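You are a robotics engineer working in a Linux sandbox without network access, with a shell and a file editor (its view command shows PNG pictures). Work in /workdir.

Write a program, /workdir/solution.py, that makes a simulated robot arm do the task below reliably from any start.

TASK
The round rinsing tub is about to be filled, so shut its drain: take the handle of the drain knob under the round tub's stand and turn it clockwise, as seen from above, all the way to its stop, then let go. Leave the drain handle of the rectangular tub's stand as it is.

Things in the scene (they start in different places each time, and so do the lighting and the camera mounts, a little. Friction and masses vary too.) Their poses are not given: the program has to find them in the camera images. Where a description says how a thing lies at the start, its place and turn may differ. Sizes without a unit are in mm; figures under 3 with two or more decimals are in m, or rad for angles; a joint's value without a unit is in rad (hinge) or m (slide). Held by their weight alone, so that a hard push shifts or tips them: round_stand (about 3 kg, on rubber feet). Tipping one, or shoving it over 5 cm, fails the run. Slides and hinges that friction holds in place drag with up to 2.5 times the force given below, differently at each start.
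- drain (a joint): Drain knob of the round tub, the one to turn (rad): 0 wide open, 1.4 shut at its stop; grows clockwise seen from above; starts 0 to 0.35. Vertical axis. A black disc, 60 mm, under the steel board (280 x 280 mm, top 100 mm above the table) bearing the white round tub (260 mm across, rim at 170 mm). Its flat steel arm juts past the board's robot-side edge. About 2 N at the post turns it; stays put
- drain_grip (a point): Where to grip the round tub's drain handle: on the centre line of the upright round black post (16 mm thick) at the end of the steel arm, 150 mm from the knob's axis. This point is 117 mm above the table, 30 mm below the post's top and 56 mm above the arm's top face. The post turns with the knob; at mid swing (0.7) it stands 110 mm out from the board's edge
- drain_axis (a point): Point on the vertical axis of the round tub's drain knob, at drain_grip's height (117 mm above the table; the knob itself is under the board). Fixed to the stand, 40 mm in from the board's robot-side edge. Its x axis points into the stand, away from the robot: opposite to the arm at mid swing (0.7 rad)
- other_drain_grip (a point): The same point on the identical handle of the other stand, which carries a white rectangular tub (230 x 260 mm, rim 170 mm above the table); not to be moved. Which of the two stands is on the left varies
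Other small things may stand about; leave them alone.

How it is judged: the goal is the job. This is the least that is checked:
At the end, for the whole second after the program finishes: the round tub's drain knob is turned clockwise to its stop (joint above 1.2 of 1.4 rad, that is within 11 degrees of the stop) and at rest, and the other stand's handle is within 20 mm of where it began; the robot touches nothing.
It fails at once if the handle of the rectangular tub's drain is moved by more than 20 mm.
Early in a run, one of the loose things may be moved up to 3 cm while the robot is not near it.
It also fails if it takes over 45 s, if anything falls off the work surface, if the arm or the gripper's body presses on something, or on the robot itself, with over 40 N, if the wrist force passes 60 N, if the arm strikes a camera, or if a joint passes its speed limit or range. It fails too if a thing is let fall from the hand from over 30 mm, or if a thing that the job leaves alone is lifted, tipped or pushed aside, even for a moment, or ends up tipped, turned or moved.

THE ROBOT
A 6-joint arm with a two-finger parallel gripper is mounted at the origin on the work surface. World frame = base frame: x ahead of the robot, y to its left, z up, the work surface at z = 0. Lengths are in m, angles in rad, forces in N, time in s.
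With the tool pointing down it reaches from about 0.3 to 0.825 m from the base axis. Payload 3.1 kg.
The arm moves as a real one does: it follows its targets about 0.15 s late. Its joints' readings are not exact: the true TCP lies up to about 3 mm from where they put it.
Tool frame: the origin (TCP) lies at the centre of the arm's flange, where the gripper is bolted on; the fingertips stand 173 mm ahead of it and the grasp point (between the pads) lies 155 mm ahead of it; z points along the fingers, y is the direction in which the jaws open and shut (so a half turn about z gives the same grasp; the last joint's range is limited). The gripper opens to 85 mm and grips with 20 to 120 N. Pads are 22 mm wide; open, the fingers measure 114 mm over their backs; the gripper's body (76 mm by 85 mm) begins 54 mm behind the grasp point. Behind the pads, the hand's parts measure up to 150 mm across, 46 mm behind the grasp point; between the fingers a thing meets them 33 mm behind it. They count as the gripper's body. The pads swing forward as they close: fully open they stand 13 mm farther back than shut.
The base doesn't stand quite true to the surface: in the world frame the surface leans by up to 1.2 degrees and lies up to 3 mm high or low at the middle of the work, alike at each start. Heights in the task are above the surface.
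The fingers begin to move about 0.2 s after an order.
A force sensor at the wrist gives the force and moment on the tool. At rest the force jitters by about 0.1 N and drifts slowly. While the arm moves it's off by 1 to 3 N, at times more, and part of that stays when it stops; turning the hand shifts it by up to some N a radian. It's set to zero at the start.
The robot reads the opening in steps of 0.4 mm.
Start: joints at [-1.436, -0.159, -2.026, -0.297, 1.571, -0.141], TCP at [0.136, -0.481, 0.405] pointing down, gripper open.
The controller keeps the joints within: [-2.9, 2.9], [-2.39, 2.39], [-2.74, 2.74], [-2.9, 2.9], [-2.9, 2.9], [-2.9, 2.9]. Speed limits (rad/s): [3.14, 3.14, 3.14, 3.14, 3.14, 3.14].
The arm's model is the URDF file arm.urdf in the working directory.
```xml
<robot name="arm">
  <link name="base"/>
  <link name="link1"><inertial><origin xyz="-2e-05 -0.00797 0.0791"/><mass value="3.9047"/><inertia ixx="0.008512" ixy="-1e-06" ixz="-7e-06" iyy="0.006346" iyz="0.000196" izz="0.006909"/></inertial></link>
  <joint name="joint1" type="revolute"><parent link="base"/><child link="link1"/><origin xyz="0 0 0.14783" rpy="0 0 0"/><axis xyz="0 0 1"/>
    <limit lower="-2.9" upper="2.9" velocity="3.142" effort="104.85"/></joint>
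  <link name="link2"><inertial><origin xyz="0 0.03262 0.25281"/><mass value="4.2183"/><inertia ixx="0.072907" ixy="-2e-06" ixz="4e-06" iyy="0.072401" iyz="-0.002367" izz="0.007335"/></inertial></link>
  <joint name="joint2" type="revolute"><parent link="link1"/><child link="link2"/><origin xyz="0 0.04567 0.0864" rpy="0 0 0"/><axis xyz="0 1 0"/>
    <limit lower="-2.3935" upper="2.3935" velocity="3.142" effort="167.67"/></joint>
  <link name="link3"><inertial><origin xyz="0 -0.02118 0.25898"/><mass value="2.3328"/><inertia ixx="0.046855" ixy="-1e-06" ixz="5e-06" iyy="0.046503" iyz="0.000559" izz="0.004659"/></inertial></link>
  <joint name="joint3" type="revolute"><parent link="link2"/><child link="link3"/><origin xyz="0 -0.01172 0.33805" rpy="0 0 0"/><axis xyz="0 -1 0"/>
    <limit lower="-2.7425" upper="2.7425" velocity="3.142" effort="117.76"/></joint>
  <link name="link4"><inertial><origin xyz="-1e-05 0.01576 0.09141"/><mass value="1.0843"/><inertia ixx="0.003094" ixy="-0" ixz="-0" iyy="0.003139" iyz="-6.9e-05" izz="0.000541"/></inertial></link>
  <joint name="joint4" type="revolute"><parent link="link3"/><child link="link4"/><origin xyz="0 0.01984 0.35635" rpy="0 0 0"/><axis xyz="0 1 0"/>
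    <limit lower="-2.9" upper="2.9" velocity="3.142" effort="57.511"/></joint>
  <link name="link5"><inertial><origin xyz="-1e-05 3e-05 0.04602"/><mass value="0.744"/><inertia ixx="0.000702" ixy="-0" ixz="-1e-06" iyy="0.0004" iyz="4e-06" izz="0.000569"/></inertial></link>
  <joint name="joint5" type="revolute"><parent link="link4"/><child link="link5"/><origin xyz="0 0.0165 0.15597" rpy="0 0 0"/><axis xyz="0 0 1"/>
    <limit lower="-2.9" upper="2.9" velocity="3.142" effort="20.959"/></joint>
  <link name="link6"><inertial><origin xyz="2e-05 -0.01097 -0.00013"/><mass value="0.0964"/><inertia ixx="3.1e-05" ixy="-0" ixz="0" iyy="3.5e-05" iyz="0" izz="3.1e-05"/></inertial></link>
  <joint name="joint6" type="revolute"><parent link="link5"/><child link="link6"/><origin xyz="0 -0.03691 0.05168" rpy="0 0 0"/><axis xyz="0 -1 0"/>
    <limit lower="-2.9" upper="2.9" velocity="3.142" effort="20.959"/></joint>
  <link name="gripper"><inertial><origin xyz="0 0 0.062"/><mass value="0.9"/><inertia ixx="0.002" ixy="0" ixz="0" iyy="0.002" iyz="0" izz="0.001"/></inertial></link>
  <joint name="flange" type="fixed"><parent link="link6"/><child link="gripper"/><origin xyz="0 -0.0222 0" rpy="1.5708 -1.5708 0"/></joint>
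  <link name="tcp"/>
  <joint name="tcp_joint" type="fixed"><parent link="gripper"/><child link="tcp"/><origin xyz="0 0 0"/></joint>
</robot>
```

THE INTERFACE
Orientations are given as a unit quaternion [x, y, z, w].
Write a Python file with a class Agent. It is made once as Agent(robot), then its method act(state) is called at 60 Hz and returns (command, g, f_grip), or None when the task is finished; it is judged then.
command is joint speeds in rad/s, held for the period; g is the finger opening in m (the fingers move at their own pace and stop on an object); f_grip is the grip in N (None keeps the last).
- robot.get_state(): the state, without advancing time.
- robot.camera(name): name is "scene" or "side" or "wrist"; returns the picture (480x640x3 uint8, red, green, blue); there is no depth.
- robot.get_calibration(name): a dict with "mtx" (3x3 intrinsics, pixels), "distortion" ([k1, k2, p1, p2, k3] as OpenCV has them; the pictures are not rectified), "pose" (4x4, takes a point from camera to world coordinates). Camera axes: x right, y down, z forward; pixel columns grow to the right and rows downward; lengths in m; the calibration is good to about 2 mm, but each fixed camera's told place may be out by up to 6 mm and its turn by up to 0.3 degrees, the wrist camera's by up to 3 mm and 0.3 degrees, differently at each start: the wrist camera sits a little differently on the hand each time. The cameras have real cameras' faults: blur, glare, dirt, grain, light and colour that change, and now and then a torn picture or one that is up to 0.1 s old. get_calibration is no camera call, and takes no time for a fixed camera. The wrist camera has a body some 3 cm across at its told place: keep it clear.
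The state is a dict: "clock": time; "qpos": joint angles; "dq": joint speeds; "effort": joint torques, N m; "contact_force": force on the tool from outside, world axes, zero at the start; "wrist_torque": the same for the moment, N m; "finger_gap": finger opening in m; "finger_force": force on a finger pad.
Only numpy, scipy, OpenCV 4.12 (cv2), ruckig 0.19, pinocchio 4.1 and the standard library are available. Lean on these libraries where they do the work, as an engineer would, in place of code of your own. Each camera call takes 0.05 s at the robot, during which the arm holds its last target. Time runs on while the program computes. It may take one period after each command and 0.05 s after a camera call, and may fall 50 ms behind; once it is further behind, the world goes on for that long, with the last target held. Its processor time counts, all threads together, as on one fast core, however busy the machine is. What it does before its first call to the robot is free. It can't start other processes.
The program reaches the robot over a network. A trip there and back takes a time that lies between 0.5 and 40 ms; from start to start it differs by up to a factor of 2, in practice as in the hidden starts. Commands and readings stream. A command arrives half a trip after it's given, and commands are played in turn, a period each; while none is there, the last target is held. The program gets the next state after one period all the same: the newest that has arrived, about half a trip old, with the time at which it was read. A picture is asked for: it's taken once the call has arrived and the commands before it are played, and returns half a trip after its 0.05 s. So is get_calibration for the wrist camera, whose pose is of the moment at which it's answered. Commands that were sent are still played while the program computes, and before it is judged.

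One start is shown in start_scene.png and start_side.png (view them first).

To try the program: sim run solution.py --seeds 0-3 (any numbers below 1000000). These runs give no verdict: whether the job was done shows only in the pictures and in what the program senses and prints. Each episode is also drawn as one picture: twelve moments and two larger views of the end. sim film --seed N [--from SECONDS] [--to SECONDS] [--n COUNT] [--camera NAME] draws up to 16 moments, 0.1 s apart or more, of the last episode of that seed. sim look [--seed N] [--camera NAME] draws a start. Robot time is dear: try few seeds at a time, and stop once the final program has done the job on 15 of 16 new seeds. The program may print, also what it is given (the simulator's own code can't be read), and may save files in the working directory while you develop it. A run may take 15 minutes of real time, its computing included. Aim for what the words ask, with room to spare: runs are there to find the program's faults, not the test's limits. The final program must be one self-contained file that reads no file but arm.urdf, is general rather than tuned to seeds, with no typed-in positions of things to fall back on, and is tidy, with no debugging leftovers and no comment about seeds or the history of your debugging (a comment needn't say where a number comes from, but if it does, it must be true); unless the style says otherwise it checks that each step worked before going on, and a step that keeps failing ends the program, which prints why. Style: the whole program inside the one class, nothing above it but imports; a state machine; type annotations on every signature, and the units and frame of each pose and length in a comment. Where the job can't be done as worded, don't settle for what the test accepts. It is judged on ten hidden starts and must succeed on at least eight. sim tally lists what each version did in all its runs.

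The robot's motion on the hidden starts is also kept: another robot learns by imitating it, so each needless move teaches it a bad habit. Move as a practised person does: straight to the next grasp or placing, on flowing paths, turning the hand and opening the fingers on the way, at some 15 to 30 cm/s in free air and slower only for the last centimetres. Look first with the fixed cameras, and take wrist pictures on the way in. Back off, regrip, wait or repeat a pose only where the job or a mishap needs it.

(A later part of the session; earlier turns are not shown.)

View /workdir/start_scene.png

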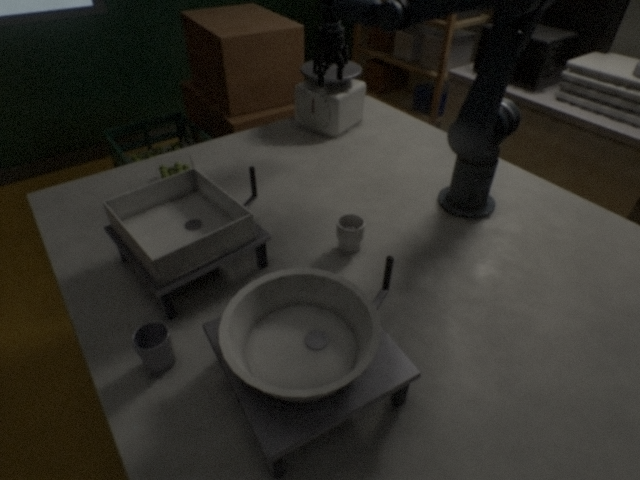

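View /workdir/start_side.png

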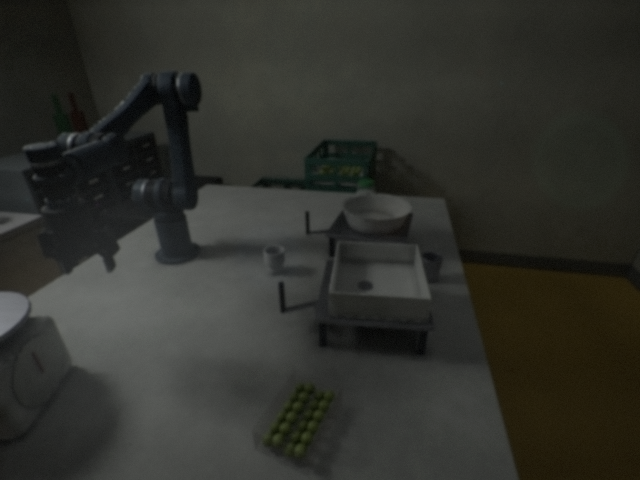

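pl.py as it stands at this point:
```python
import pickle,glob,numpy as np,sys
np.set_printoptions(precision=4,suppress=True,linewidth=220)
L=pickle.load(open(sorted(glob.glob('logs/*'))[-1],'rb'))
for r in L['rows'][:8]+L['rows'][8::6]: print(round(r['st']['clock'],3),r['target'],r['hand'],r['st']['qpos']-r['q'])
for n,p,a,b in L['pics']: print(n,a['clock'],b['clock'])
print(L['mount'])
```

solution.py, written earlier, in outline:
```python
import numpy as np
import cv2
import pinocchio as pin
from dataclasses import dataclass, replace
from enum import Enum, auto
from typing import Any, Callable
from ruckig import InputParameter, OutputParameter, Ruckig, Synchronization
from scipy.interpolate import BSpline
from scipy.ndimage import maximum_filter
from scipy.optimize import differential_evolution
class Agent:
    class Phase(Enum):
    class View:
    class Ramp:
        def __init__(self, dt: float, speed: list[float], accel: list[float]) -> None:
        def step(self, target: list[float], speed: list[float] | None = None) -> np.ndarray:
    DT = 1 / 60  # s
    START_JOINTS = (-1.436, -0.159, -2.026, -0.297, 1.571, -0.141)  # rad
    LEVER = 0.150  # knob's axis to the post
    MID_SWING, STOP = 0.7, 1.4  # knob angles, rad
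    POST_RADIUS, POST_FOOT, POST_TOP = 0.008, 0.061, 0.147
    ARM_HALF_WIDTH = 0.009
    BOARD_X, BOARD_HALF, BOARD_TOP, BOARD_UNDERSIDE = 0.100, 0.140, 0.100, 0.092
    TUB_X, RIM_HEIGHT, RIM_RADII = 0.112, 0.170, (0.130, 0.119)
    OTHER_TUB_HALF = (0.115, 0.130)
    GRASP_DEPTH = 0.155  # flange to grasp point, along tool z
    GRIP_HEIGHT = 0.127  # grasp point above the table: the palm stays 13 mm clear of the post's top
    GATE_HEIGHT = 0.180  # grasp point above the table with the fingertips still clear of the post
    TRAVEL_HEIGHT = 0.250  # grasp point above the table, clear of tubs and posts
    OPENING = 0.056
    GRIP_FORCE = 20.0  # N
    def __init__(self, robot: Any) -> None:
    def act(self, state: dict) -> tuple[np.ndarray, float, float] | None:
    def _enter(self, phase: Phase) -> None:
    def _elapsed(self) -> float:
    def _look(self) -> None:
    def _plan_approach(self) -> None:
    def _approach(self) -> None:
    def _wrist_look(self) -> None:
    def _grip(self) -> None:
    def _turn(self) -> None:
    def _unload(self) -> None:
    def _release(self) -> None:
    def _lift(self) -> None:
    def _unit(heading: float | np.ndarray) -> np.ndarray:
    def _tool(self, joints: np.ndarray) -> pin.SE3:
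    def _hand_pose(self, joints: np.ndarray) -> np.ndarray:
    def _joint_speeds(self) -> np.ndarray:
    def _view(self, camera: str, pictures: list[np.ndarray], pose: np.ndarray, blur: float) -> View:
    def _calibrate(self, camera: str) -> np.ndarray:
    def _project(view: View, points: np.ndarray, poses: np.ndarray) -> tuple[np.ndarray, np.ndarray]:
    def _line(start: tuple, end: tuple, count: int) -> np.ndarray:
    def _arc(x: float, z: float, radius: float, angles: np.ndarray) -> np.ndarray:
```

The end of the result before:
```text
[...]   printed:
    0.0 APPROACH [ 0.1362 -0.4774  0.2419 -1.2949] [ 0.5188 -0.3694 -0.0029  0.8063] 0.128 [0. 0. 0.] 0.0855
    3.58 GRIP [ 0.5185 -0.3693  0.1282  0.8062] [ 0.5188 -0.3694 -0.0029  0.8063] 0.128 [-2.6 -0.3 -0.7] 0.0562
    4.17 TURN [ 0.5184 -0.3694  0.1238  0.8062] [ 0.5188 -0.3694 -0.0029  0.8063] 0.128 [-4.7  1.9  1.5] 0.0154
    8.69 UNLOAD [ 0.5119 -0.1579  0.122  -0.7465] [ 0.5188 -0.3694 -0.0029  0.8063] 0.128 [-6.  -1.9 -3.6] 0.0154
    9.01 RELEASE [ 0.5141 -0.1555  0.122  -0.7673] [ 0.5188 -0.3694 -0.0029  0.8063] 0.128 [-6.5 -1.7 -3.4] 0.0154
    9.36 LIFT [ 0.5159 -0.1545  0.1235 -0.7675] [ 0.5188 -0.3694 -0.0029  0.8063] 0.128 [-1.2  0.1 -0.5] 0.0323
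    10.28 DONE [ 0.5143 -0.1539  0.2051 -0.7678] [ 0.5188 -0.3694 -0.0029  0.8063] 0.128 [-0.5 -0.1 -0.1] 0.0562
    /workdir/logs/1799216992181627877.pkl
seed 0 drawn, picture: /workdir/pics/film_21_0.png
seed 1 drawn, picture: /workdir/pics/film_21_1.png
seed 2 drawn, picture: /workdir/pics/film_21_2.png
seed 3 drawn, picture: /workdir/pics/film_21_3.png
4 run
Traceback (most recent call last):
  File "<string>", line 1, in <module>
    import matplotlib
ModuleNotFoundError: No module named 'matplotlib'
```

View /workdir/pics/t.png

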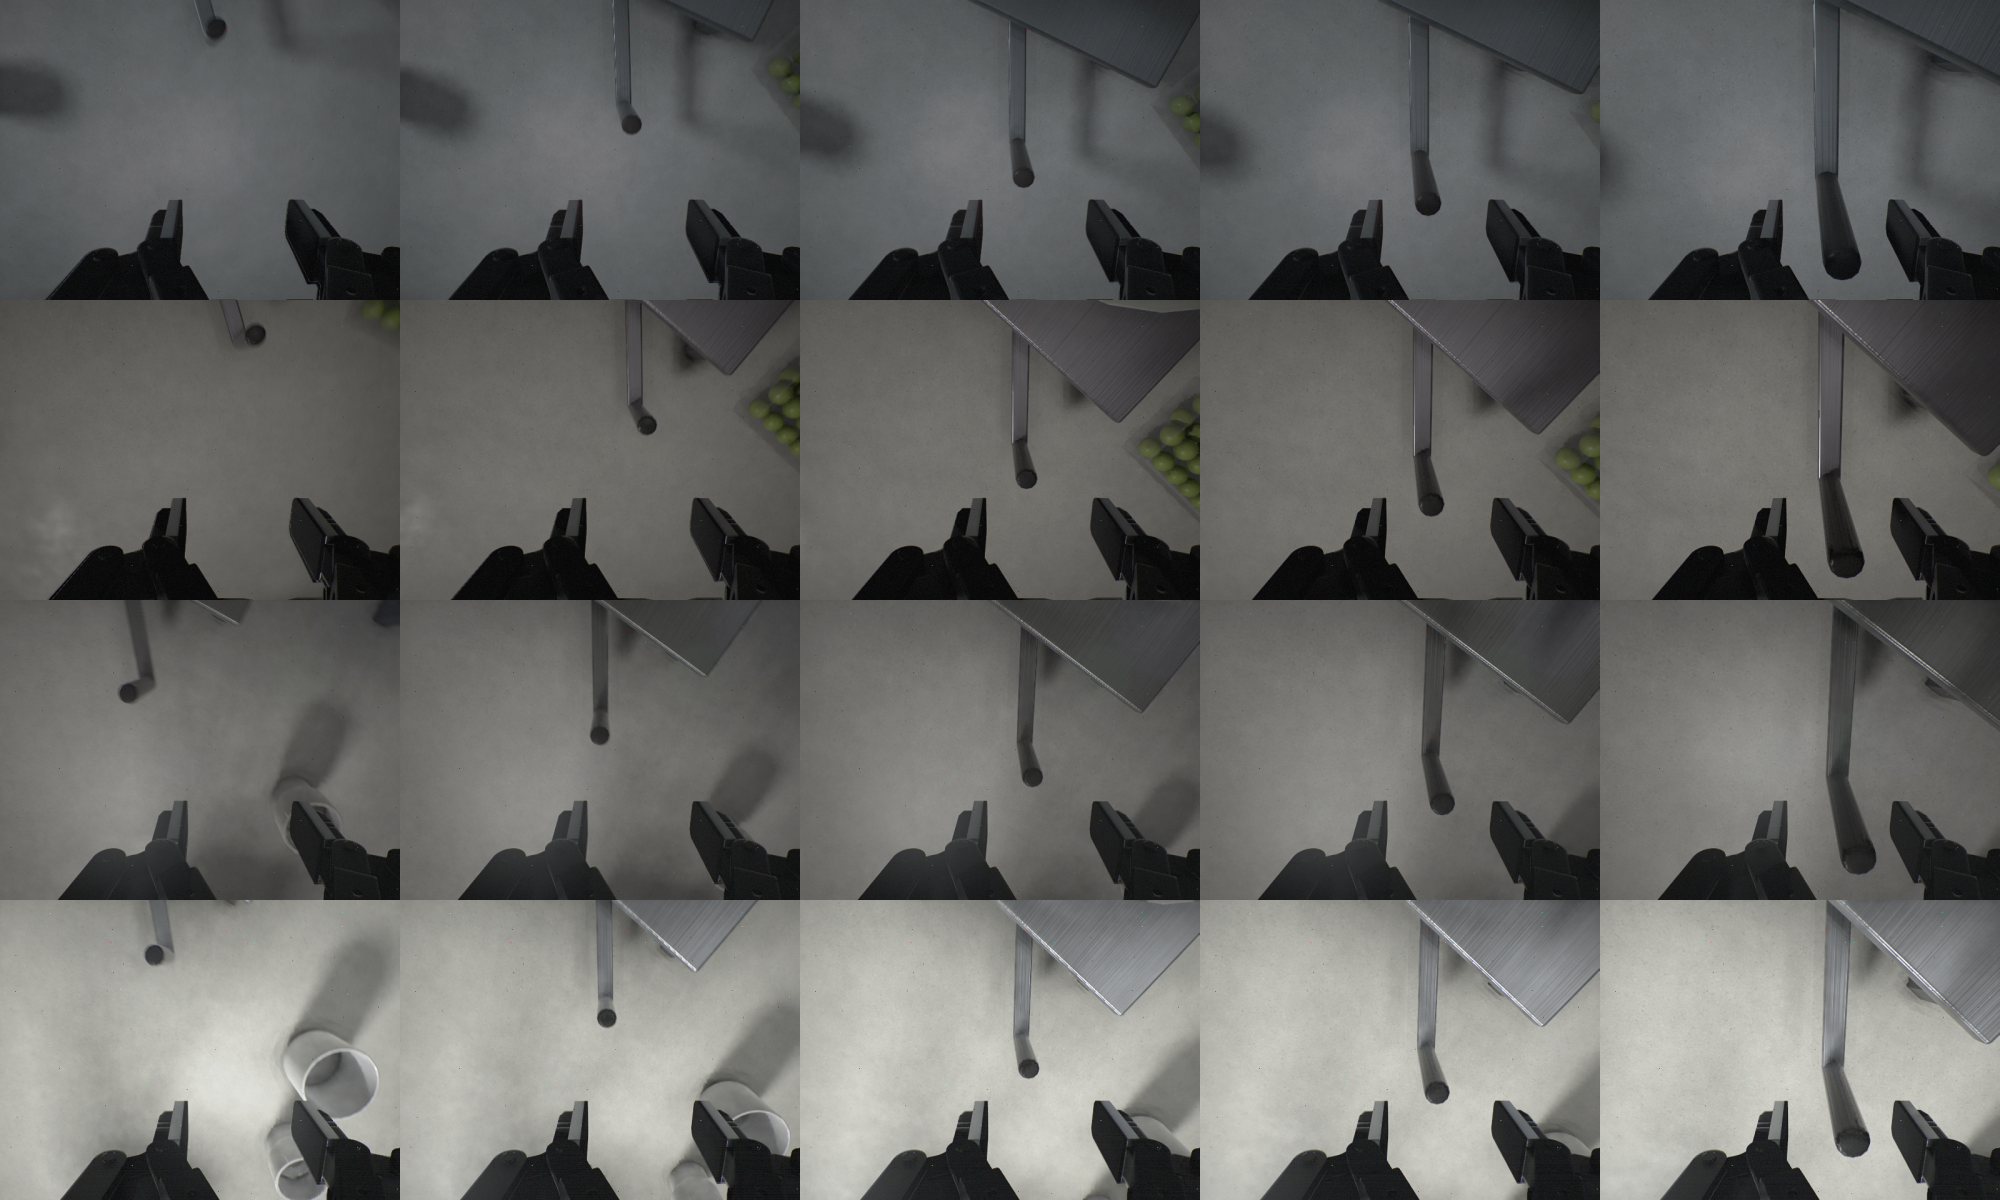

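```bash
cd /workdir; cat > pl.py <<'E'
import pickle,glob,numpy as np,sys
np.set_printoptions(precision=2,suppress=True,linewidth=220)
step=int(sys.argv[2]) if len(sys.argv)>2 else 8
for f in sorted(glob.glob('logs/*'))[-int(sys.argv[1]):]:
  L=pickle.load(open(f,'rb'));print(f,'t ph knob | lead(rad,tan,z mm) | F(rad,tan,z) | M | gap ff')
  for r in [r for r in L['rows'] if r['ph']!='APPROACH'][::step]:
    h=r['hand'][3];R=np.array([[np.cos(h),np.sin(h),0],[-np.sin(h),np.cos(h),0],[0,0,1]]);s=r['st']
    print('%.2f %-7s %.3f'%(s['clock'],r['ph'],L['yaw']+.7-h),(R@(r['target']-r['hand'])[:3]*1e3).round(1),(R@s['contact_force']).round(1),R@s['wrist_torque'],round(s['finger_gap']*1e3,1),round(s['finger_force']))
E
python pl.py 4 9
```

```text
logs/1799216988214924313.pkl t ph knob | lead(rad,tan,z mm) | F(rad,tan,z) | M | gap ff
3.62 GRIP    0.279 [ 0.2 -0.2 -3.7] [ 3.6  5.5 -1.4] [ 0.04 -0.03  0.11] 56.2 0
3.83 GRIP    0.279 [ 0.2  0.  -0.1] [ 3.5  5.9 -0.7] [ 0.04 -0.01  0.11] 56.2 0
3.98 GRIP    0.279 [0.2 0.  0.1] [ 3.5  6.  -0.6] [ 0.04 -0.03  0.11] 45.1 0
4.13 GRIP    0.279 [ 0.1 -0.1  0.3] [ 3.4  5.9 -0.6] [ 0.05 -0.02  0.11] 22.8 0
4.28 TURN    0.278 [0.1 0.4 0.2] [2.6 8.  1.3] [0.2  0.08 0.14] 15.4 22
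4.43 TURN    0.281 [0.3 7.  0.4] [3.7 4.  3.1] [-0.44 -0.15  0.18] 15.4 22
4.58 TURN    0.324 [ 1.2 18.   1.4] [5.2 3.  9.6] [-0.41 -0.42  0.32] 15.4 23
4.73 TURN    0.417 [ 2.2 23.7  2.3] [4.2 3.7 7.6] [-0.5  -0.28  0.32] 15.4 23
4.88 TURN    0.539 [ 2.9 25.   3.1] [3.4 3.4 4.1] [-0.53 -0.38  0.34] 15.4 23
5.03 TURN    0.668 [ 3.4 25.6  3.5] [1.9 3.4 2.8] [-0.41 -0.43  0.37] 15.4 22
5.18 TURN    0.799 [ 3.9 26.6  3.9] [0.9 5.8 3.6] [-0.12 -0.11  0.33] 15.4 22
5.33 TURN    0.931 [ 4.2 28.   4.1] [-5.4  1.9  3.4] [-0.26  0.65  0.32] 15.4 22
5.48 TURN    1.062 [ 3.4 26.9  4.7] [-13.2   1.1   7.6] [-0.36  2.05  0.22] 15.4 22
5.63 TURN    1.175 [ 1.6 18.8  5.7] [-12.    1.6   5.7] [-0.35  1.93  0.09] 15.4 22
5.78 TURN    1.243 [ 1.1 12.4  5.8] [-0.1  1.1 -3.9] [-0.2  -0.23  0.05] 15.4 21
5.93 TURN    1.280 [ 1.6 10.6  5.5] [ 4.4  0.6 -7.8] [-0.14 -1.03  0.06] 15.4 21
6.08 TURN    1.305 [2.6 6.5 4.9] [ 0.4  0.2 -9.5] [-0.35 -0.24  0.  ] 15.4 21
6.23 TURN    1.319 [3.3 4.6 4.1] [ -1.    1.1 -10.3] [-0.33 -0.21  0.04] 15.4 21
6.38 TURN    1.335 [3.7 3.9 3.1] [-4.1  0.4 -9.9] [-0.42  0.4   0.11] 15.4 21
6.53 TURN    1.352 [3.5 3.5 1.8] [-7.5  0.1 -9. ] [-0.54  1.16  0.07] 15.4 21
6.68 TURN    1.370 [3.3 3.5 0.6] [-7.9 -0.8 -9.1] [-0.6   1.27  0.06] 15.4 21
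6.83 TURN    1.388 [ 3.   3.5 -0.6] [ -6.7   0.  -10.5] [-0.62  1.11  0.08] 15.4 21
6.98 TURN    1.406 [ 2.9  3.5 -1. ] [-6.  -0.2 -9.7] [-0.54  1.04  0.08] 15.4 21
7.13 TURN    1.424 [ 3.2  3.5 -0.7] [-8.8 -0.2 -8.5] [-0.51  1.35  0.05] 15.4 21
7.28 TURN    1.442 [ 2.8  3.4 -1. ] [-6.8 -1.  -8.6] [-0.5   1.17  0.06] 15.4 21
7.43 TURN    1.460 [ 2.6  3.2 -1.3] [-10.7  -0.9  -4.5] [-0.56  1.81  0.02] 15.4 21
7.58 TURN    1.478 [ 2.2  3.1 -1.4] [-9.  -1.  -5.1] [-0.55  1.5   0.02] 15.4 21
7.73 TURN    1.494 [ 1.8  3.8 -1.7] [-3.6 -2.1 -7.4] [-0.69  0.62  0.12] 15.4 21
7.88 TURN    1.512 [ 1.5  3.8 -2.1] [-4.7 -2.2 -6.2] [-0.78  0.81  0.24] 15.4 21
8.03 TURN    1.530 [ 1.1  3.8 -2.4] [-4.9 -2.9 -4.8] [-0.87  0.76  0.29] 15.4 21
8.18 TURN    1.548 [ 0.9  3.9 -2.6] [-3.3 -2.7 -4.7] [-0.84  0.58  0.24] 15.4 21
8.33 TURN    1.566 [ 0.7  3.9 -2.7] [-4.4 -3.9 -4.1] [-0.95  0.73  0.28] 15.4 21
8.48 UNLOAD  1.583 [ 0.6  2.  -2.7] [-3.8 -2.9 -4.6] [-0.91  0.64  0.31] 15.4 21
8.63 UNLOAD  1.591 [ 0.5  0.8 -2.7] [-4.2 -3.5 -4.1] [-0.95  0.67  0.27] 15.4 21
8.78 RELEASE 1.593 [ 0.5  0.6 -2.7] [-4.  -3.4 -4.3] [-0.93  0.66  0.28] 15.4 21
8.93 RELEASE 1.594 [ 0.4  0.3 -2.8] [-1.3  1.  -3. ] [-0.1   0.05  0.03] 16.9 0
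9.08 LIFT    1.593 [-0.9 -1.8 -4.6] [-0.2  1.9 -0.7] [0.01 0.03 0.03] 38.5 0
9.23 LIFT    1.593 [-0.5 -1.7  5.2] [-0.5  2.2 -0.7] [0.02 0.02 0.04] 55.8 0
9.38 LIFT    1.594 [ 1.3 -0.7 28.5] [-1.1  1.5 -2.2] [0.02 0.04 0.03] 56.2 0
9.53 LIFT    1.594 [ 0.5 -0.9 36.8] [-0.9  1.8 -1.1] [0.   0.   0.04] 56.2 0
9.68 LIFT    1.594 [-0.1 -1.3 30.1] [ 0.5  2.2 -0. ] [0.02 0.03 0.03] 56.2 0
9.83 LIFT    1.594 [-0.6 -1.4 12.2] [0.1 2.3 0.6] [0.01 0.03 0.04] 56.2 0
logs/1799216992181627877.pkl t ph knob | lead(rad,tan,z mm) | F(rad,tan,z) | M | gap ff
3.58 GRIP    0.022 [ 0.1 -0.3 -4.1] [-2.1  1.8 -0.7] [0.04 0.02 0.  ] 56.2 0
3.81 GRIP    0.022 [ 0.1 -0.1 -0. ] [-1.8  1.2 -0.7] [0.03 0.03 0.  ] 56.2 0
3.96 GRIP    0.022 [ 0.1 -0.   0.1] [-2.   1.1 -0.7] [0.03 0.02 0.01] 46.6 0
4.11 GRIP    0.022 [ 0.1 -0.1  0.3] [-2.   1.2 -0.7] [0.03 0.01 0.01] 23.9 0
4.26 TURN    0.022 [0.3 0.2 0.2] [-2.1  2.7  1.3] [0.04 0.03 0.02] 15.4 22
4.41 TURN    0.025 [0.4 5.9 0.3] [-1.9  0.7  1.8] [-0.29 -0.02  0.07] 15.4 22
4.56 TURN    0.055 [ 1.2 17.3  0.9] [-0.8 -2.8  7.8] [-0.8  -0.15  0.17] 15.4 23
4.71 TURN    0.140 [ 2.2 24.   1.8] [-0.3 -3.7  6.2] [-0.91 -0.16  0.14] 15.4 23
4.86 TURN    0.260 [ 2.6 25.3  2.3] [ 0.6 -3.   2. ] [-1.06 -0.39  0.11] 15.4 23
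5.01 TURN    0.389 [ 2.8 25.5  2.5] [ 1.1 -4.4  1.1] [-1.13 -0.52  0.07] 15.4 23
5.16 TURN    0.519 [ 3.1 25.7  2.7] [ 2.3 -5.2 -0.3] [-1.15 -0.73  0.05] 15.4 23
5.31 TURN    0.650 [ 3.4 26.1  2.9] [ 3.8 -5.2 -2.6] [-1.12 -0.99  0.07] 15.4 23
5.46 TURN    0.782 [ 3.8 26.9  3. ] [ 3.6 -4.  -2.8] [-1.05 -1.17  0.1 ] 15.4 22
5.61 TURN    0.912 [ 4.1 28.1  3.1] [ 4.3 -4.3 -2.9] [-0.76 -1.23  0.11] 15.4 21
5.76 TURN    1.043 [ 3.7 28.   3.3] [-5.  -4.6  2.8] [-0.62  0.35  0.11] 15.4 22
5.91 TURN    1.162 [ 2.  20.6  3.8] [-11.9  -5.1   5.3] [-0.57  1.34  0.04] 15.4 22
6.06 TURN    1.238 [ 0.7 12.9  4.1] [-3.7 -5.8  0.8] [-0.51  0.12  0.01] 15.4 22
6.21 TURN    1.276 [ 0.9 11.4  4. ] [ 0.5 -5.4 -2.7] [-0.43 -0.56  0.03] 15.4 22
6.36 TURN    1.303 [1.1 8.4 3.9] [ 0.8 -4.6 -4.1] [-0.44 -0.61  0.01] 15.4 22
6.51 TURN    1.317 [1.6 6.7 3.6] [-1.7 -5.1 -6.1] [-0.52 -0.19 -0.01] 15.4 21
6.66 TURN    1.331 [2.2 4.7 3.1] [-1.7 -3.  -8.2] [-0.48 -0.24  0.02] 15.4 21
6.81 TURN    1.348 [2.7 3.8 2.4] [-1.1 -3.4 -8.2] [-0.48 -0.27  0.1 ] 15.4 21
6.96 TURN    1.364 [3.  3.  1.5] [ -2.6  -1.7 -10.6] [-0.29 -0.01  0.17] 15.4 21
7.11 TURN    1.382 [ 2.3  2.9 -0.5] [ -5.3  -1.8 -10. ] [-0.39  0.59  0.29] 15.4 21
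7.26 TURN    1.401 [ 1.5  3.1 -0.9] [ -5.7  -2.7 -10.2] [-0.4   0.74  0.24] 15.4 21
7.41 TURN    1.419 [ 0.9  3.3 -1.1] [-6.7 -3.6 -8.3] [-0.52  0.8   0.28] 15.4 21
7.56 TURN    1.438 [ 0.2  3.3 -1.7] [-5.5 -3.8 -6.2] [-0.59  0.82  0.18] 15.4 21
7.71 TURN    1.456 [-0.4  3.2 -1.7] [-9.4 -4.6 -2.1] [-0.71  1.51  0.18] 15.4 21
7.86 TURN    1.474 [-0.8  3.3 -1.7] [-5.7 -4.8 -4.4] [-0.65  0.86  0.19] 15.4 21
8.01 TURN    1.492 [-0.6  3.5 -2. ] [-3.7 -4.3 -5. ] [-0.63  0.53  0.2 ] 15.4 21
8.16 TURN    1.510 [-0.7  3.2 -2. ] [-8.3 -5.  -0.5] [-0.73  1.34  0.15] 15.4 21
8.31 TURN    1.528 [-1.  3. -2.] [-8.1 -4.8 -0.1] [-0.74  1.31  0.14] 15.4 21
8.46 TURN    1.546 [-1.1  3.1 -2. ] [-4.5 -4.4 -2.6] [-0.68  0.71  0.16] 15.4 21
8.61 TURN    1.564 [-1.1  3.6 -2. ] [-3.6 -6.  -3. ] [-0.96  0.56  0.24] 15.4 21
8.76 UNLOAD  1.582 [-1.1  2.3 -2.1] [-3.8 -5.8 -3.4] [-0.93  0.54  0.27] 15.4 21
8.91 UNLOAD  1.593 [-1.   0.5 -2.1] [-3.4 -5.7 -3.5] [-0.91  0.53  0.26] 15.4 21
9.06 RELEASE 1.596 [-1.   0.2 -2.1] [-3.7 -5.7 -3.4] [-0.93  0.55  0.27] 15.4 21
9.21 RELEASE 1.596 [-1.   0.2 -2.1] [-3.7 -5.9 -3.2] [-0.93  0.56  0.29] 15.4 21
9.36 LIFT    1.596 [-1.6 -1.7 -3.6] [-1.1 -0.5 -0.7] [ 0.01  0.04 -0.  ] 32.3 0
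9.51 LIFT    1.595 [-1.4 -1.8  0.9] [-0.5 -0.3 -0.7] [0.   0.03 0.  ] 54.7 0
9.66 LIFT    1.595 [ 0.4 -1.1 21.5] [-0.9 -0.6 -1.7] [-0.01  0.03 -0.  ] 56.2 0
9.81 LIFT    1.596 [ 1.  -0.6 36.9] [-0.7 -0.1 -1. ] [-0.    0.02  0.  ] 56.2 0
9.96 LIFT    1.596 [ 0.2 -0.9 36. ] [-0.1 -0.8 -1.6] [ 0.01  0.02 -0.  ] 56.2 0
10.11 LIFT    1.596 [-0.4 -1.1 19.5] [-1.3 -0.1 -0.4] [-0.01  0.03 -0.01] 56.2 0
10.26 LIFT    1.596 [-0.2 -1.   5.6] [-0.1 -0.6  0.1] [-0.01  0.03  0.  ] 56.2 0
logs/1799216993897335354.pkl t ph knob | lead(rad,tan,z mm) | F(rad,tan,z) | M | gap ff
4.71 GRIP    0.091 [ 0.2 -1.5 -3.5] [-0.2  1.9 -0.2] [ 0.02  0.   -0.  ] 56.2 0
4.92 GRIP    0.093 [ 0.1 -0.3 -0.1] [-0.2  2.2 -0.5] [ 0.  0. -0.] 56.2 0
5.08 GRIP    0.094 [0.1 0.  0.1] [ 0.   2.3 -0.6] [ 0.   -0.01  0.  ] 45.1 0
5.22 GRIP    0.094 [0.1 0.1 0.2] [-0.1  2.2 -0.6] [-0.   -0.   -0.01] 22.8 0
5.38 TURN    0.096 [0.2 2.7 0.2] [-3.8  3.5  3.4] [0.07 0.68 0.  ] 15.4 23
5.53 TURN    0.099 [0.3 9.5 0.3] [-3.5  2.1  2.9] [-0.14  0.57  0.05] 15.4 23
5.67 TURN    0.148 [ 0.4 23.4  0.5] [ 0.1 -0.7  2.4] [-0.35 -0.03  0.37] 15.4 23
5.83 TURN    0.240 [ 0.9 28.6  0.7] [9.1 1.3 0.5] [-0.25 -1.61  0.33] 15.4 23
5.97 TURN    0.361 [ 0.9 29.9  1. ] [-0.2  1.4  6.1] [-0.29 -0.05  0.31] 15.4 23
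6.12 TURN    0.488 [-0.  29.   1.9] [-4.  -0.1  8. ] [-0.4   0.68  0.18] 15.4 23
6.28 TURN    0.618 [-0.9 29.1  2.5] [-1.8 -2.2  4.6] [-0.34  0.29  0.2 ] 15.4 23
6.42 TURN    0.748 [-1.7 29.1  2.7] [-1.2 -0.9  2.7] [-0.27  0.19  0.21] 15.4 23
6.58 TURN    0.878 [-2.4 28.7  2.9] [-0.7 -0.8  1.5] [-0.25  0.17  0.19] 15.4 23
6.72 TURN    1.008 [-3.3 27.6  2.9] [-1.4  0.3  2.2] [-0.25  0.23  0.17] 15.4 23
6.88 TURN    1.132 [-4.7 21.   3. ] [-0.7 -1.3  4.7] [-0.23  0.18  0.14] 15.4 23
7.03 TURN    1.222 [-5.7 11.9  3.2] [-0.9 -0.6  2.5] [-0.18  0.08  0.12] 15.4 23
7.17 TURN    1.268 [-6.1  9.2  3.3] [-0.3 -1.2  1.5] [-0.11  0.07  0.14] 15.4 23
7.33 TURN    1.299 [-5.8  6.4  3.2] [ 6.8 -1.9 -3.5] [-0.03 -1.27  0.14] 15.4 23
7.47 TURN    1.317 [-5.   5.8  3.1] [ 7.1 -2.  -3. ] [-0.05 -1.18  0.11] 15.4 23
7.62 TURN    1.332 [-4.4  5.9  3. ] [ 5.3 -2.1 -2.2] [-0.1  -0.89  0.09] 15.4 23
7.78 TURN    1.349 [-3.9  5.8  3. ] [ 3.1 -2.3 -2.1] [-0.13 -0.65  0.06] 15.4 23
7.92 TURN    1.366 [-3.5  5.5  2.9] [ 4.7 -2.7 -2.9] [-0.13 -0.83  0.05] 15.4 23
8.07 TURN    1.383 [-3.   5.6  2.9] [ 2.3 -8.1  0.7] [-1.07 -0.46  0.08] 15.4 23
8.22 TURN    1.399 [-1.9  5.5  2.9] [ 1.  -7.7  0.6] [-1.01 -0.19  0.17] 15.4 23
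8.38 TURN    1.416 [-1.3  5.3  2.9] [-0.2 -7.7  0.5] [-1.05 -0.01  0.26] 15.4 23
8.53 TURN    1.432 [-0.8  5.2  2.9] [-0.2 -7.4  0.8] [-1.03  0.12  0.35] 15.4 23
8.68 TURN    1.450 [-0.4  5.2  2.9] [-0.9 -7.7  1.5] [-1.14  0.12  0.26] 15.4 23
8.82 TURN    1.467 [-0.   5.2  2.9] [-1.  -8.6  1.3] [-1.19  0.22  0.29] 15.4 23
8.97 TURN    1.485 [0.4 5.2 2.9] [-0.8 -8.2  1.1] [-1.14  0.17  0.3 ] 15.4 23
9.12 TURN    1.502 [0.9 5.2 2.9] [-0. -8.  1.] [-1.12  0.08  0.3 ] 15.4 23
9.28 TURN    1.519 [1.5 5.2 2.9] [ 0.2 -7.8  0.7] [-1.11  0.    0.31] 15.4 23
9.43 TURN    1.536 [2.  5.2 2.9] [-0.  -7.6  1.4] [-1.09 -0.01  0.33] 15.4 23
9.57 TURN    1.553 [2.7 5.3 2.9] [ 0.7 -7.9  0.9] [-1.11 -0.01  0.33] 15.4 23
9.72 UNLOAD  1.570 [3.4 5.  2.9] [ 0.6 -7.8  1.2] [-1.1   0.01  0.35] 15.4 23
9.88 UNLOAD  1.584 [3.8 2.9 2.9] [ 0.  -7.9  1.1] [-1.1   0.01  0.32] 15.4 23
10.03 RELEASE 1.587 [4.  2.4 2.9] [ 0.3 -7.8  1.2] [-1.08 -0.05  0.35] 15.4 23
10.18 RELEASE 1.588 [4.  2.3 2.9] [ 0.4 -7.8  1. ] [-1.08 -0.03  0.35] 15.4 23
10.32 RELEASE 1.591 [3.8 1.4 1.9] [ 0.3  0.3 -0.7] [ 0.01  0.02 -0.01] 28.6 0
10.47 LIFT    1.592 [3.1 0.7 3.8] [-0.2 -0.1 -0.7] [-0.01  0.02 -0.  ] 51.0 0
10.62 LIFT    1.592 [ 2.6  1.1 21.3] [-0.3  0.4 -1.1] [ 0.01  0.02 -0.  ] 56.2 0
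10.78 LIFT    1.595 [ 1.1  1.4 37.1] [-0.   0.6 -1.3] [0.01 0.01 0.  ] 56.2 0
10.93 LIFT    1.597 [-0.6  0.1 36.2] [0.  0.1 0.4] [-0.    0.01 -0.  ] 56.2 0
11.07 LIFT    1.599 [-1.9 -0.7 21. ] [0.2 0.1 1. ] [ 0.    0.   -0.02] 56.2 0
11.22 LIFT    1.599 [-2.2 -0.6  6.2] [0.2 0.1 0.3] [0.   0.01 0.  ] 56.2 0
logs/1799216994714031676.pkl t ph knob | lead(rad,tan,z mm) | F(rad,tan,z) | M | gap ff
4.92 GRIP    -0.015 [ 0.1 -0.5 -3.5] [-10.6  -0.5  -0.7] [-0.01  0.35  0.09] 56.2 0
5.14 GRIP    -0.015 [-0.1 -0.4 -0.1] [-11.1  -0.4  -0.9] [-0.01  0.36  0.1 ] 56.2 0
5.29 GRIP    -0.015 [-0.1 -0.4  0.1] [-10.9  -0.5  -0.6] [-0.    0.35  0.1 ] 45.1 0
5.44 GRIP    -0.015 [-0.  -0.4  0.2] [-10.9  -0.4  -0.5] [0.   0.36 0.09] 22.8 0
5.59 TURN    -0.014 [0.5 1.4 0.1] [-8.9 -0.9 -0.5] [-0.21  0.02  0.12] 15.4 23
5.74 TURN    -0.010 [0.7 8.1 0.1] [-7.7 -1.7  0. ] [-0.25 -0.16  0.16] 15.4 23
5.89 TURN    0.036 [ 1.4 21.6  0.6] [-8.6 -3.4  7.9] [-0.27 -0.16  0.42] 15.4 24
6.04 TURN    0.130 [ 1.6 28.4  1.7] [-13.9  -3.2  11.2] [-0.16  1.03  0.42] 15.4 24
6.19 TURN    0.252 [ 0.8 29.7  3. ] [-22.2  -4.2  11.1] [-0.34  2.33  0.31] 15.4 24
6.34 TURN    0.380 [-0.4 29.3  4. ] [-9.3 -3.7  2.7] [-0.24  0.13  0.31] 15.4 23
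6.49 TURN    0.511 [ 1.9 30.   3.8] [-0.9 -3.4 -7.9] [-0.13 -1.32  0.33] 15.4 22
6.64 TURN    0.640 [ 2.  29.9  3.8] [-12.3  -5.7   1.8] [-0.27  1.06  0.3 ] 15.4 23
6.79 TURN    0.766 [ 2.1 27.8  3.9] [-11.3  -6.7   1. ] [-0.43  0.89  0.13] 15.4 23
6.94 TURN    0.895 [ 2.  27.1  4.1] [-10.   -6.2   1.7] [-0.46  0.79  0.08] 15.4 23
7.09 TURN    1.024 [ 1.7 25.4  4.2] [-9.  -6.2  1.4] [-0.46  0.62  0.06] 15.4 23
7.24 TURN    1.143 [ 0.9 18.   4.2] [-6.6 -5.6 -0.7] [-0.37  0.4   0.05] 15.4 23
7.39 TURN    1.221 [ 0.4 10.7  4.3] [-6.1 -5.5  1.2] [-0.32  0.35  0.05] 15.4 23
7.54 TURN    1.265 [0.2 8.9 4.2] [-4.7 -5.3 -1.9] [-0.27  0.2   0.08] 15.4 23
7.69 TURN    1.296 [0.1 5.3 4. ] [-4.8 -5.7 -6. ] [-0.22  0.18  0.05] 15.4 23
7.84 TURN    1.312 [0.1 5.3 3.3] [-4.4 -5.8 -9.6] [-0.26  0.23  0.03] 15.4 23
7.99 TURN    1.328 [-0.1  4.9  1.9] [ -4.9  -6.8 -10.7] [-0.41  0.29  0.  ] 15.4 22
8.14 TURN    1.346 [-0.1  4.3  0.7] [ -5.   -6.6 -10.9] [-0.53  0.37 -0.03] 15.4 22
8.29 TURN    1.362 [ 0.6  3.5 -0. ] [ -4.6  -5.4 -11.1] [-0.53  0.35  0.06] 15.4 22
8.44 TURN    1.380 [ 1.   3.1 -0.5] [ -4.6  -6.  -10.2] [-0.54  0.25  0.07] 15.4 22
8.59 TURN    1.398 [ 1.   2.6 -1.3] [-4.6 -5.8 -8.5] [-0.64  0.32  0.03] 15.4 22
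8.74 TURN    1.416 [ 1.   2.2 -1.7] [-4.4 -5.6 -5. ] [-0.75  0.38  0.01] 15.4 23
8.89 TURN    1.433 [ 0.9  2.2 -1.8] [ -6.3 -12.2   1.2] [-1.85  0.65 -0.  ] 15.4 23
9.04 TURN    1.451 [ 0.6  2.2 -1.8] [ -6.  -11.6   1.5] [-1.72  0.58  0.12] 15.4 23
9.19 TURN    1.468 [ 0.5  2.2 -1.8] [ -4.9 -10.9   0.8] [-1.63  0.47  0.23] 15.4 23
9.34 TURN    1.486 [ 0.4  2.3 -1.8] [ -4.8 -10.2   0.7] [-1.57  0.46  0.26] 15.4 23
9.49 TURN    1.504 [ 0.3  2.3 -1.8] [ -4.8 -10.6   0.9] [-1.54  0.4   0.28] 15.4 23
9.64 TURN    1.522 [ 0.3  2.3 -1.8] [ -3.6 -10.3   0.9] [-1.53  0.4   0.29] 15.4 23
9.79 TURN    1.540 [ 0.4  2.3 -1.8] [ -4.6 -10.3   0.7] [-1.51  0.41  0.32] 15.4 23
9.94 TURN    1.558 [ 0.4  2.3 -1.8] [ -4.5 -10.4   0.5] [-1.56  0.38  0.23] 15.4 23
10.09 UNLOAD  1.576 [ 0.4  1.7 -1.8] [ -3.8 -10.3   0.8] [-1.55  0.36  0.26] 15.4 23
10.24 UNLOAD  1.589 [ 0.7 -0.3 -1.8] [ -4.1 -10.5   0.9] [-1.53  0.33  0.25] 15.4 23
10.39 RELEASE 1.592 [ 0.8 -0.8 -1.8] [ -3.6 -10.2   0.6] [-1.51  0.31  0.27] 15.4 23
10.54 RELEASE 1.593 [ 0.8 -0.8 -1.8] [ -3.5 -10.2   0.7] [-1.51  0.3   0.27] 15.4 23
10.69 LIFT    1.596 [-0.5 -1.7 -2.9] [-1.7 -2.2  0.1] [-0.07  0.08  0.01] 31.2 0
10.84 LIFT    1.597 [-1.6 -1.5  1.3] [-2.1 -2.6 -0.9] [-0.08  0.09  0.01] 53.6 0
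10.99 LIFT    1.598 [-2.   0.7 22.8] [-2.1 -2.4 -1.6] [-0.06  0.09  0.02] 56.2 0
11.14 LIFT    1.600 [-2.8  1.4 37.9] [-2.9 -3.1 -0.8] [-0.06  0.09  0.01] 56.2 0
11.29 LIFT    1.601 [-3.7  0.4 35.8] [-2.2 -3.3 -0.7] [-0.08  0.08  0.01] 56.2 0
11.44 LIFT    1.601 [-3.9 -0.2 19.4] [-1.4 -3.  -1.6] [-0.08  0.09  0.01] 56.2 0
11.59 LIFT    1.601 [-3.6 -0.   5.9] [-2.4 -2.4 -0.2] [-0.07  0.09  0.02] 56.2 0
```

```bash
cd /workdir; cat solution.py > exp.py; cat >> exp.py <<'E'

    def _grip(self):
        k=int(self._elapsed()/0.5)
        gs=[.019,.019,.017,.0165,.016,.0157,.0154,.015,.0145,.014,.013,.011,.014,.015,.016,.017]
        if k>=len(gs): return self._enter(self.Phase.DONE)
        if gs[k]!=self.opening: print(self.opening,self.state['finger_gap'],self.state['finger_force'],self.force.round(1))
        self.opening=gs[k]
E
sim run exp.py --seeds 3
```

```bash
cd /workdir; cat > p5.py <<'E'
import pickle,glob,cv2,numpy as np,time
from solution import Agent
from scipy.optimize import differential_evolution as de
np.set_printoptions(precision=4,suppress=True,linewidth=200)
class R:
    def get_calibration(s,n): return L['cal'][n]
A=Agent(R());tiles=[]
for f in sorted(glob.glob('logs/*'))[-4:]:
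    L=pickle.load(open(f,'rb'));A._calibrate('wrist');h0=L['rows'][0]['handle'];print(h0,L['yaw'])
    for n,p,a,b in L['pics']:
        if n!='wrist':continue
        w=(b['clock']-.05-a['clock'])/(b['clock']-a['clock']);q=a['qpos']+w*(b['qpos']-a['qpos'])
        v=A._view(n,[p],A._tool(q).homogeneous@L['mount'],2.0)
        def arm(hw): return np.vstack([A._line((0.015,y,.061),(0.095,y,.061),10) for y in(-hw,hw)])
        front=np.vstack([A._line((-.04,-.14,.1),(-.04,0,.1),14),A._line((-.04,-.14,.1),(.03,-.14,.1),7)])
        def sc(P,hw=.008): return A._post_match(v,P)+.6*A._edge_match(v,arm(hw),P[:,:4])+.6*A._edge_match(v,front,A._stand_poses(P[:,:4],P[:,4]))
        c=np.r_[h0,L['yaw']];r=np.array([.012,.012,.015,.1,.1])
        B=de(lambda P:-sc(P.T),np.c_[c-r,c+r],vectorized=True,updating='deferred',polish=False,popsize=30,tol=.001,rng=0);x=B.x[None]
        print('  ',B.x-c,A._post_match(v,x),A._edge_match(v,front,A._stand_poses(x[:,:4],x[:,4])),np.ravel([A._edge_match(v,arm(hw),x[:,:4]) for hw in(.006,.007,.008,.009,.01)]).round(2),(A._hand_pose(b['qpos'])-A._hand_pose(a['qpos']))[:3]/(b['clock']-a['clock']))
        im=cv2.cvtColor(cv2.normalize(v.shade,None,0,255,cv2.NORM_MINMAX).astype(np.uint8),cv2.COLOR_GRAY2BGR)
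        for E,P in((A.post_edges,A._facing_away(v,x[:,:3])),(arm(.008),x[:,:4]),(front,A._stand_poses(x[:,:4],x[:,4]))):
            for u,vv in zip(*[k[0] for k in A._project(v,E[:,0],P)]): cv2.circle(im,(int(round(u)),int(round(vv))),1,(0,0,255),-1)
        tiles.append(im[:,220:])
cv2.imwrite('pics/t.png',np.vstack([np.hstack(tiles[i+1:i+5]) for i in range(0,20,5)]))
E
python p5.py
```

View /workdir/pics/t.png

```text
seed 3: ran (12.87 s, 0.08 s of it while the program computed)
  peaks (forces smoothed over 0.04 s; joint_speed as a share of its limit): {'wrist_N': 10.55, 'joint_speed': 0.46}
  printed:
    0.0 0.056151 0.0 [-2.4 -0.5 -0.8]
    0.019 0.019084 0.0 [-2.4 -0.6 -0.7]
    0.017 0.017249 3.2005009800195694 [-7.2  3.6  3.2]
    0.0165 0.016515 3.364352211356163 [-7.3  3.8  3.4]
    0.016 0.016148 3.797541316598654 [-7.6  4.   3.6]
    0.0157 0.015781 7.419487126171589 [-8.3  4.5  4. ]
    0.0154 0.015781 12.462171167135239 [-8.9  5.   4.3]
    0.015 0.015413999999999999 19.39895197749138 [-9.4  5.3  4.6]
    0.0145 0.015413999999999999 19.398626536130905 [-9.4  5.3  4.6]
    0.014 0.015413999999999999 19.398394525051117 [-9.4  5.3  4.6]
    0.013 0.015413999999999999 19.398960918188095 [-9.4  5.3  4.6]
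    0.011 0.015413999999999999 19.398761987686157 [-9.5  5.3  4.6]
    0.014 0.015413999999999999 19.39858853816986 [-9.4  5.3  4.6]
    0.015 0.015413999999999999 19.398957788944244 [-9.4  5.3  4.7]
    0.016 0.016148 4.38513589091599 [-7.5  3.9  3.6]
seed 3 drawn, picture: /workdir/pics/film_22_3.png
1 run
```

```text
[ 0.5452 -0.3343 -0.0075  0.5636] 0.14225319616307186
   [ 0.0011  0.0031 -0.015  -0.0157 -0.0365] [0.5177] [0.] [0.09 0.14 0.14 0.07 0.03] [ 0.2731  0.0928 -0.0006]
   [-0.004  -0.0029 -0.0145  0.0151  0.0717] [0.5765] [0.2358] [0.27 0.48 0.52 0.4  0.3 ] [ 0.1488  0.0468 -0.0816]
   [-0.0036 -0.0001  0.0009  0.0122  0.0279] [0.687] [0.5098] [0.33 0.39 0.53 0.48 0.32] [ 0.0267 -0.0133 -0.1271]
   [-0.0039 -0.0005  0.0027  0.0114  0.0183] [0.7094] [0.4121] [0.32 0.42 0.53 0.43 0.24] [-0.0035  0.0036 -0.1216]
   [-0.0038 -0.0005  0.005   0.023   0.0414] [0.7368] [0.2143] [0.41 0.22 0.58 0.5  0.11] [-0.0011  0.0003 -0.0369]
[ 0.5188 -0.3694 -0.0029  0.8063] 0.12803479151523578
   [ 0.0004 -0.0013 -0.0059  0.0687 -0.0073] [0.4326] [0.] [0.09 0.16 0.17 0.1  0.12] [0.2799 0.075  0.0032]
   [-0.0025 -0.0062 -0.014  -0.0082  0.0121] [0.5998] [0.4489] [0.23 0.39 0.4  0.26 0.2 ] [ 0.1391  0.0269 -0.0728]
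   [-0.002  -0.0013  0.0046  0.0098 -0.0153] [0.6357] [0.5787] [0.43 0.17 0.51 0.44 0.28] [ 0.0258 -0.0144 -0.1188]
   [-0.0028 -0.0038  0.0004  0.0009 -0.0057] [0.6427] [0.5392] [0.38 0.37 0.51 0.38 0.25] [-0.0025  0.0027 -0.1161]
   [-0.0037 -0.0049  0.001   0.0064 -0.0055] [0.6896] [0.3443] [0.55 0.3  0.58 0.35 0.14] [-0.0009  0.0003 -0.0365]
[ 0.5083  0.1772 -0.005   0.39  ] -0.21638622995875556
   [-0.005  -0.0027 -0.0149 -0.0089  0.0928] [0.4722] [0.1854] [0.38 0.49 0.53 0.51 0.43] [ 0.0946  0.2625 -0.0054]
   [ 0.0009 -0.0052  0.0052 -0.0039  0.0243] [0.5312] [0.5507] [0.42 0.61 0.65 0.55 0.29] [ 0.0701  0.1516 -0.0594]
   [-0.0034 -0.0073 -0.0041 -0.0198  0.0308] [0.6016] [0.5683] [0.17 0.47 0.64 0.6  0.37] [ 0.018   0.0276 -0.1355]
   [-0.0006 -0.0052  0.0026 -0.0225  0.0227] [0.5903] [0.5296] [0.1  0.43 0.62 0.52 0.27] [ 0.002   0.0022 -0.1092]
   [-0.0042 -0.0077 -0.0023 -0.0175  0.0193] [0.6271] [0.2746] [0.07 0.37 0.63 0.54 0.25] [ 0.0018 -0.007  -0.0337]
[ 0.5038  0.2404 -0.001   0.8121] 0.0982092171082092
   [ 0.0008  0.0024 -0.0149 -0.0256 -0.0955] [0.3921] [0.0397] [0.03 0.17 0.24 0.24 0.18] [ 0.0759  0.2689 -0.0047]
   [ 0.0035  0.0002 -0.0051 -0.0061  0.0246] [0.4888] [0.4688] [0.02 0.32 0.5  0.46 0.27] [ 0.0649  0.1411 -0.0591]
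   [ 0.0027 -0.0016 -0.0075 -0.0101  0.0324] [0.5929] [0.5772] [0.1  0.29 0.56 0.55 0.34] [ 0.013   0.0224 -0.136 ]
   [ 0.0032 -0.0012 -0.0053 -0.008   0.0291] [0.614] [0.5037] [0.17 0.29 0.58 0.53 0.27] [ 0.002   0.0027 -0.1038]
   [ 0.003  -0.0021 -0.0048 -0.0027  0.0193] [0.6164] [0.3001] [0.15 0.28 0.58 0.51 0.15] [-0.0007 -0.0003 -0.0342]
```

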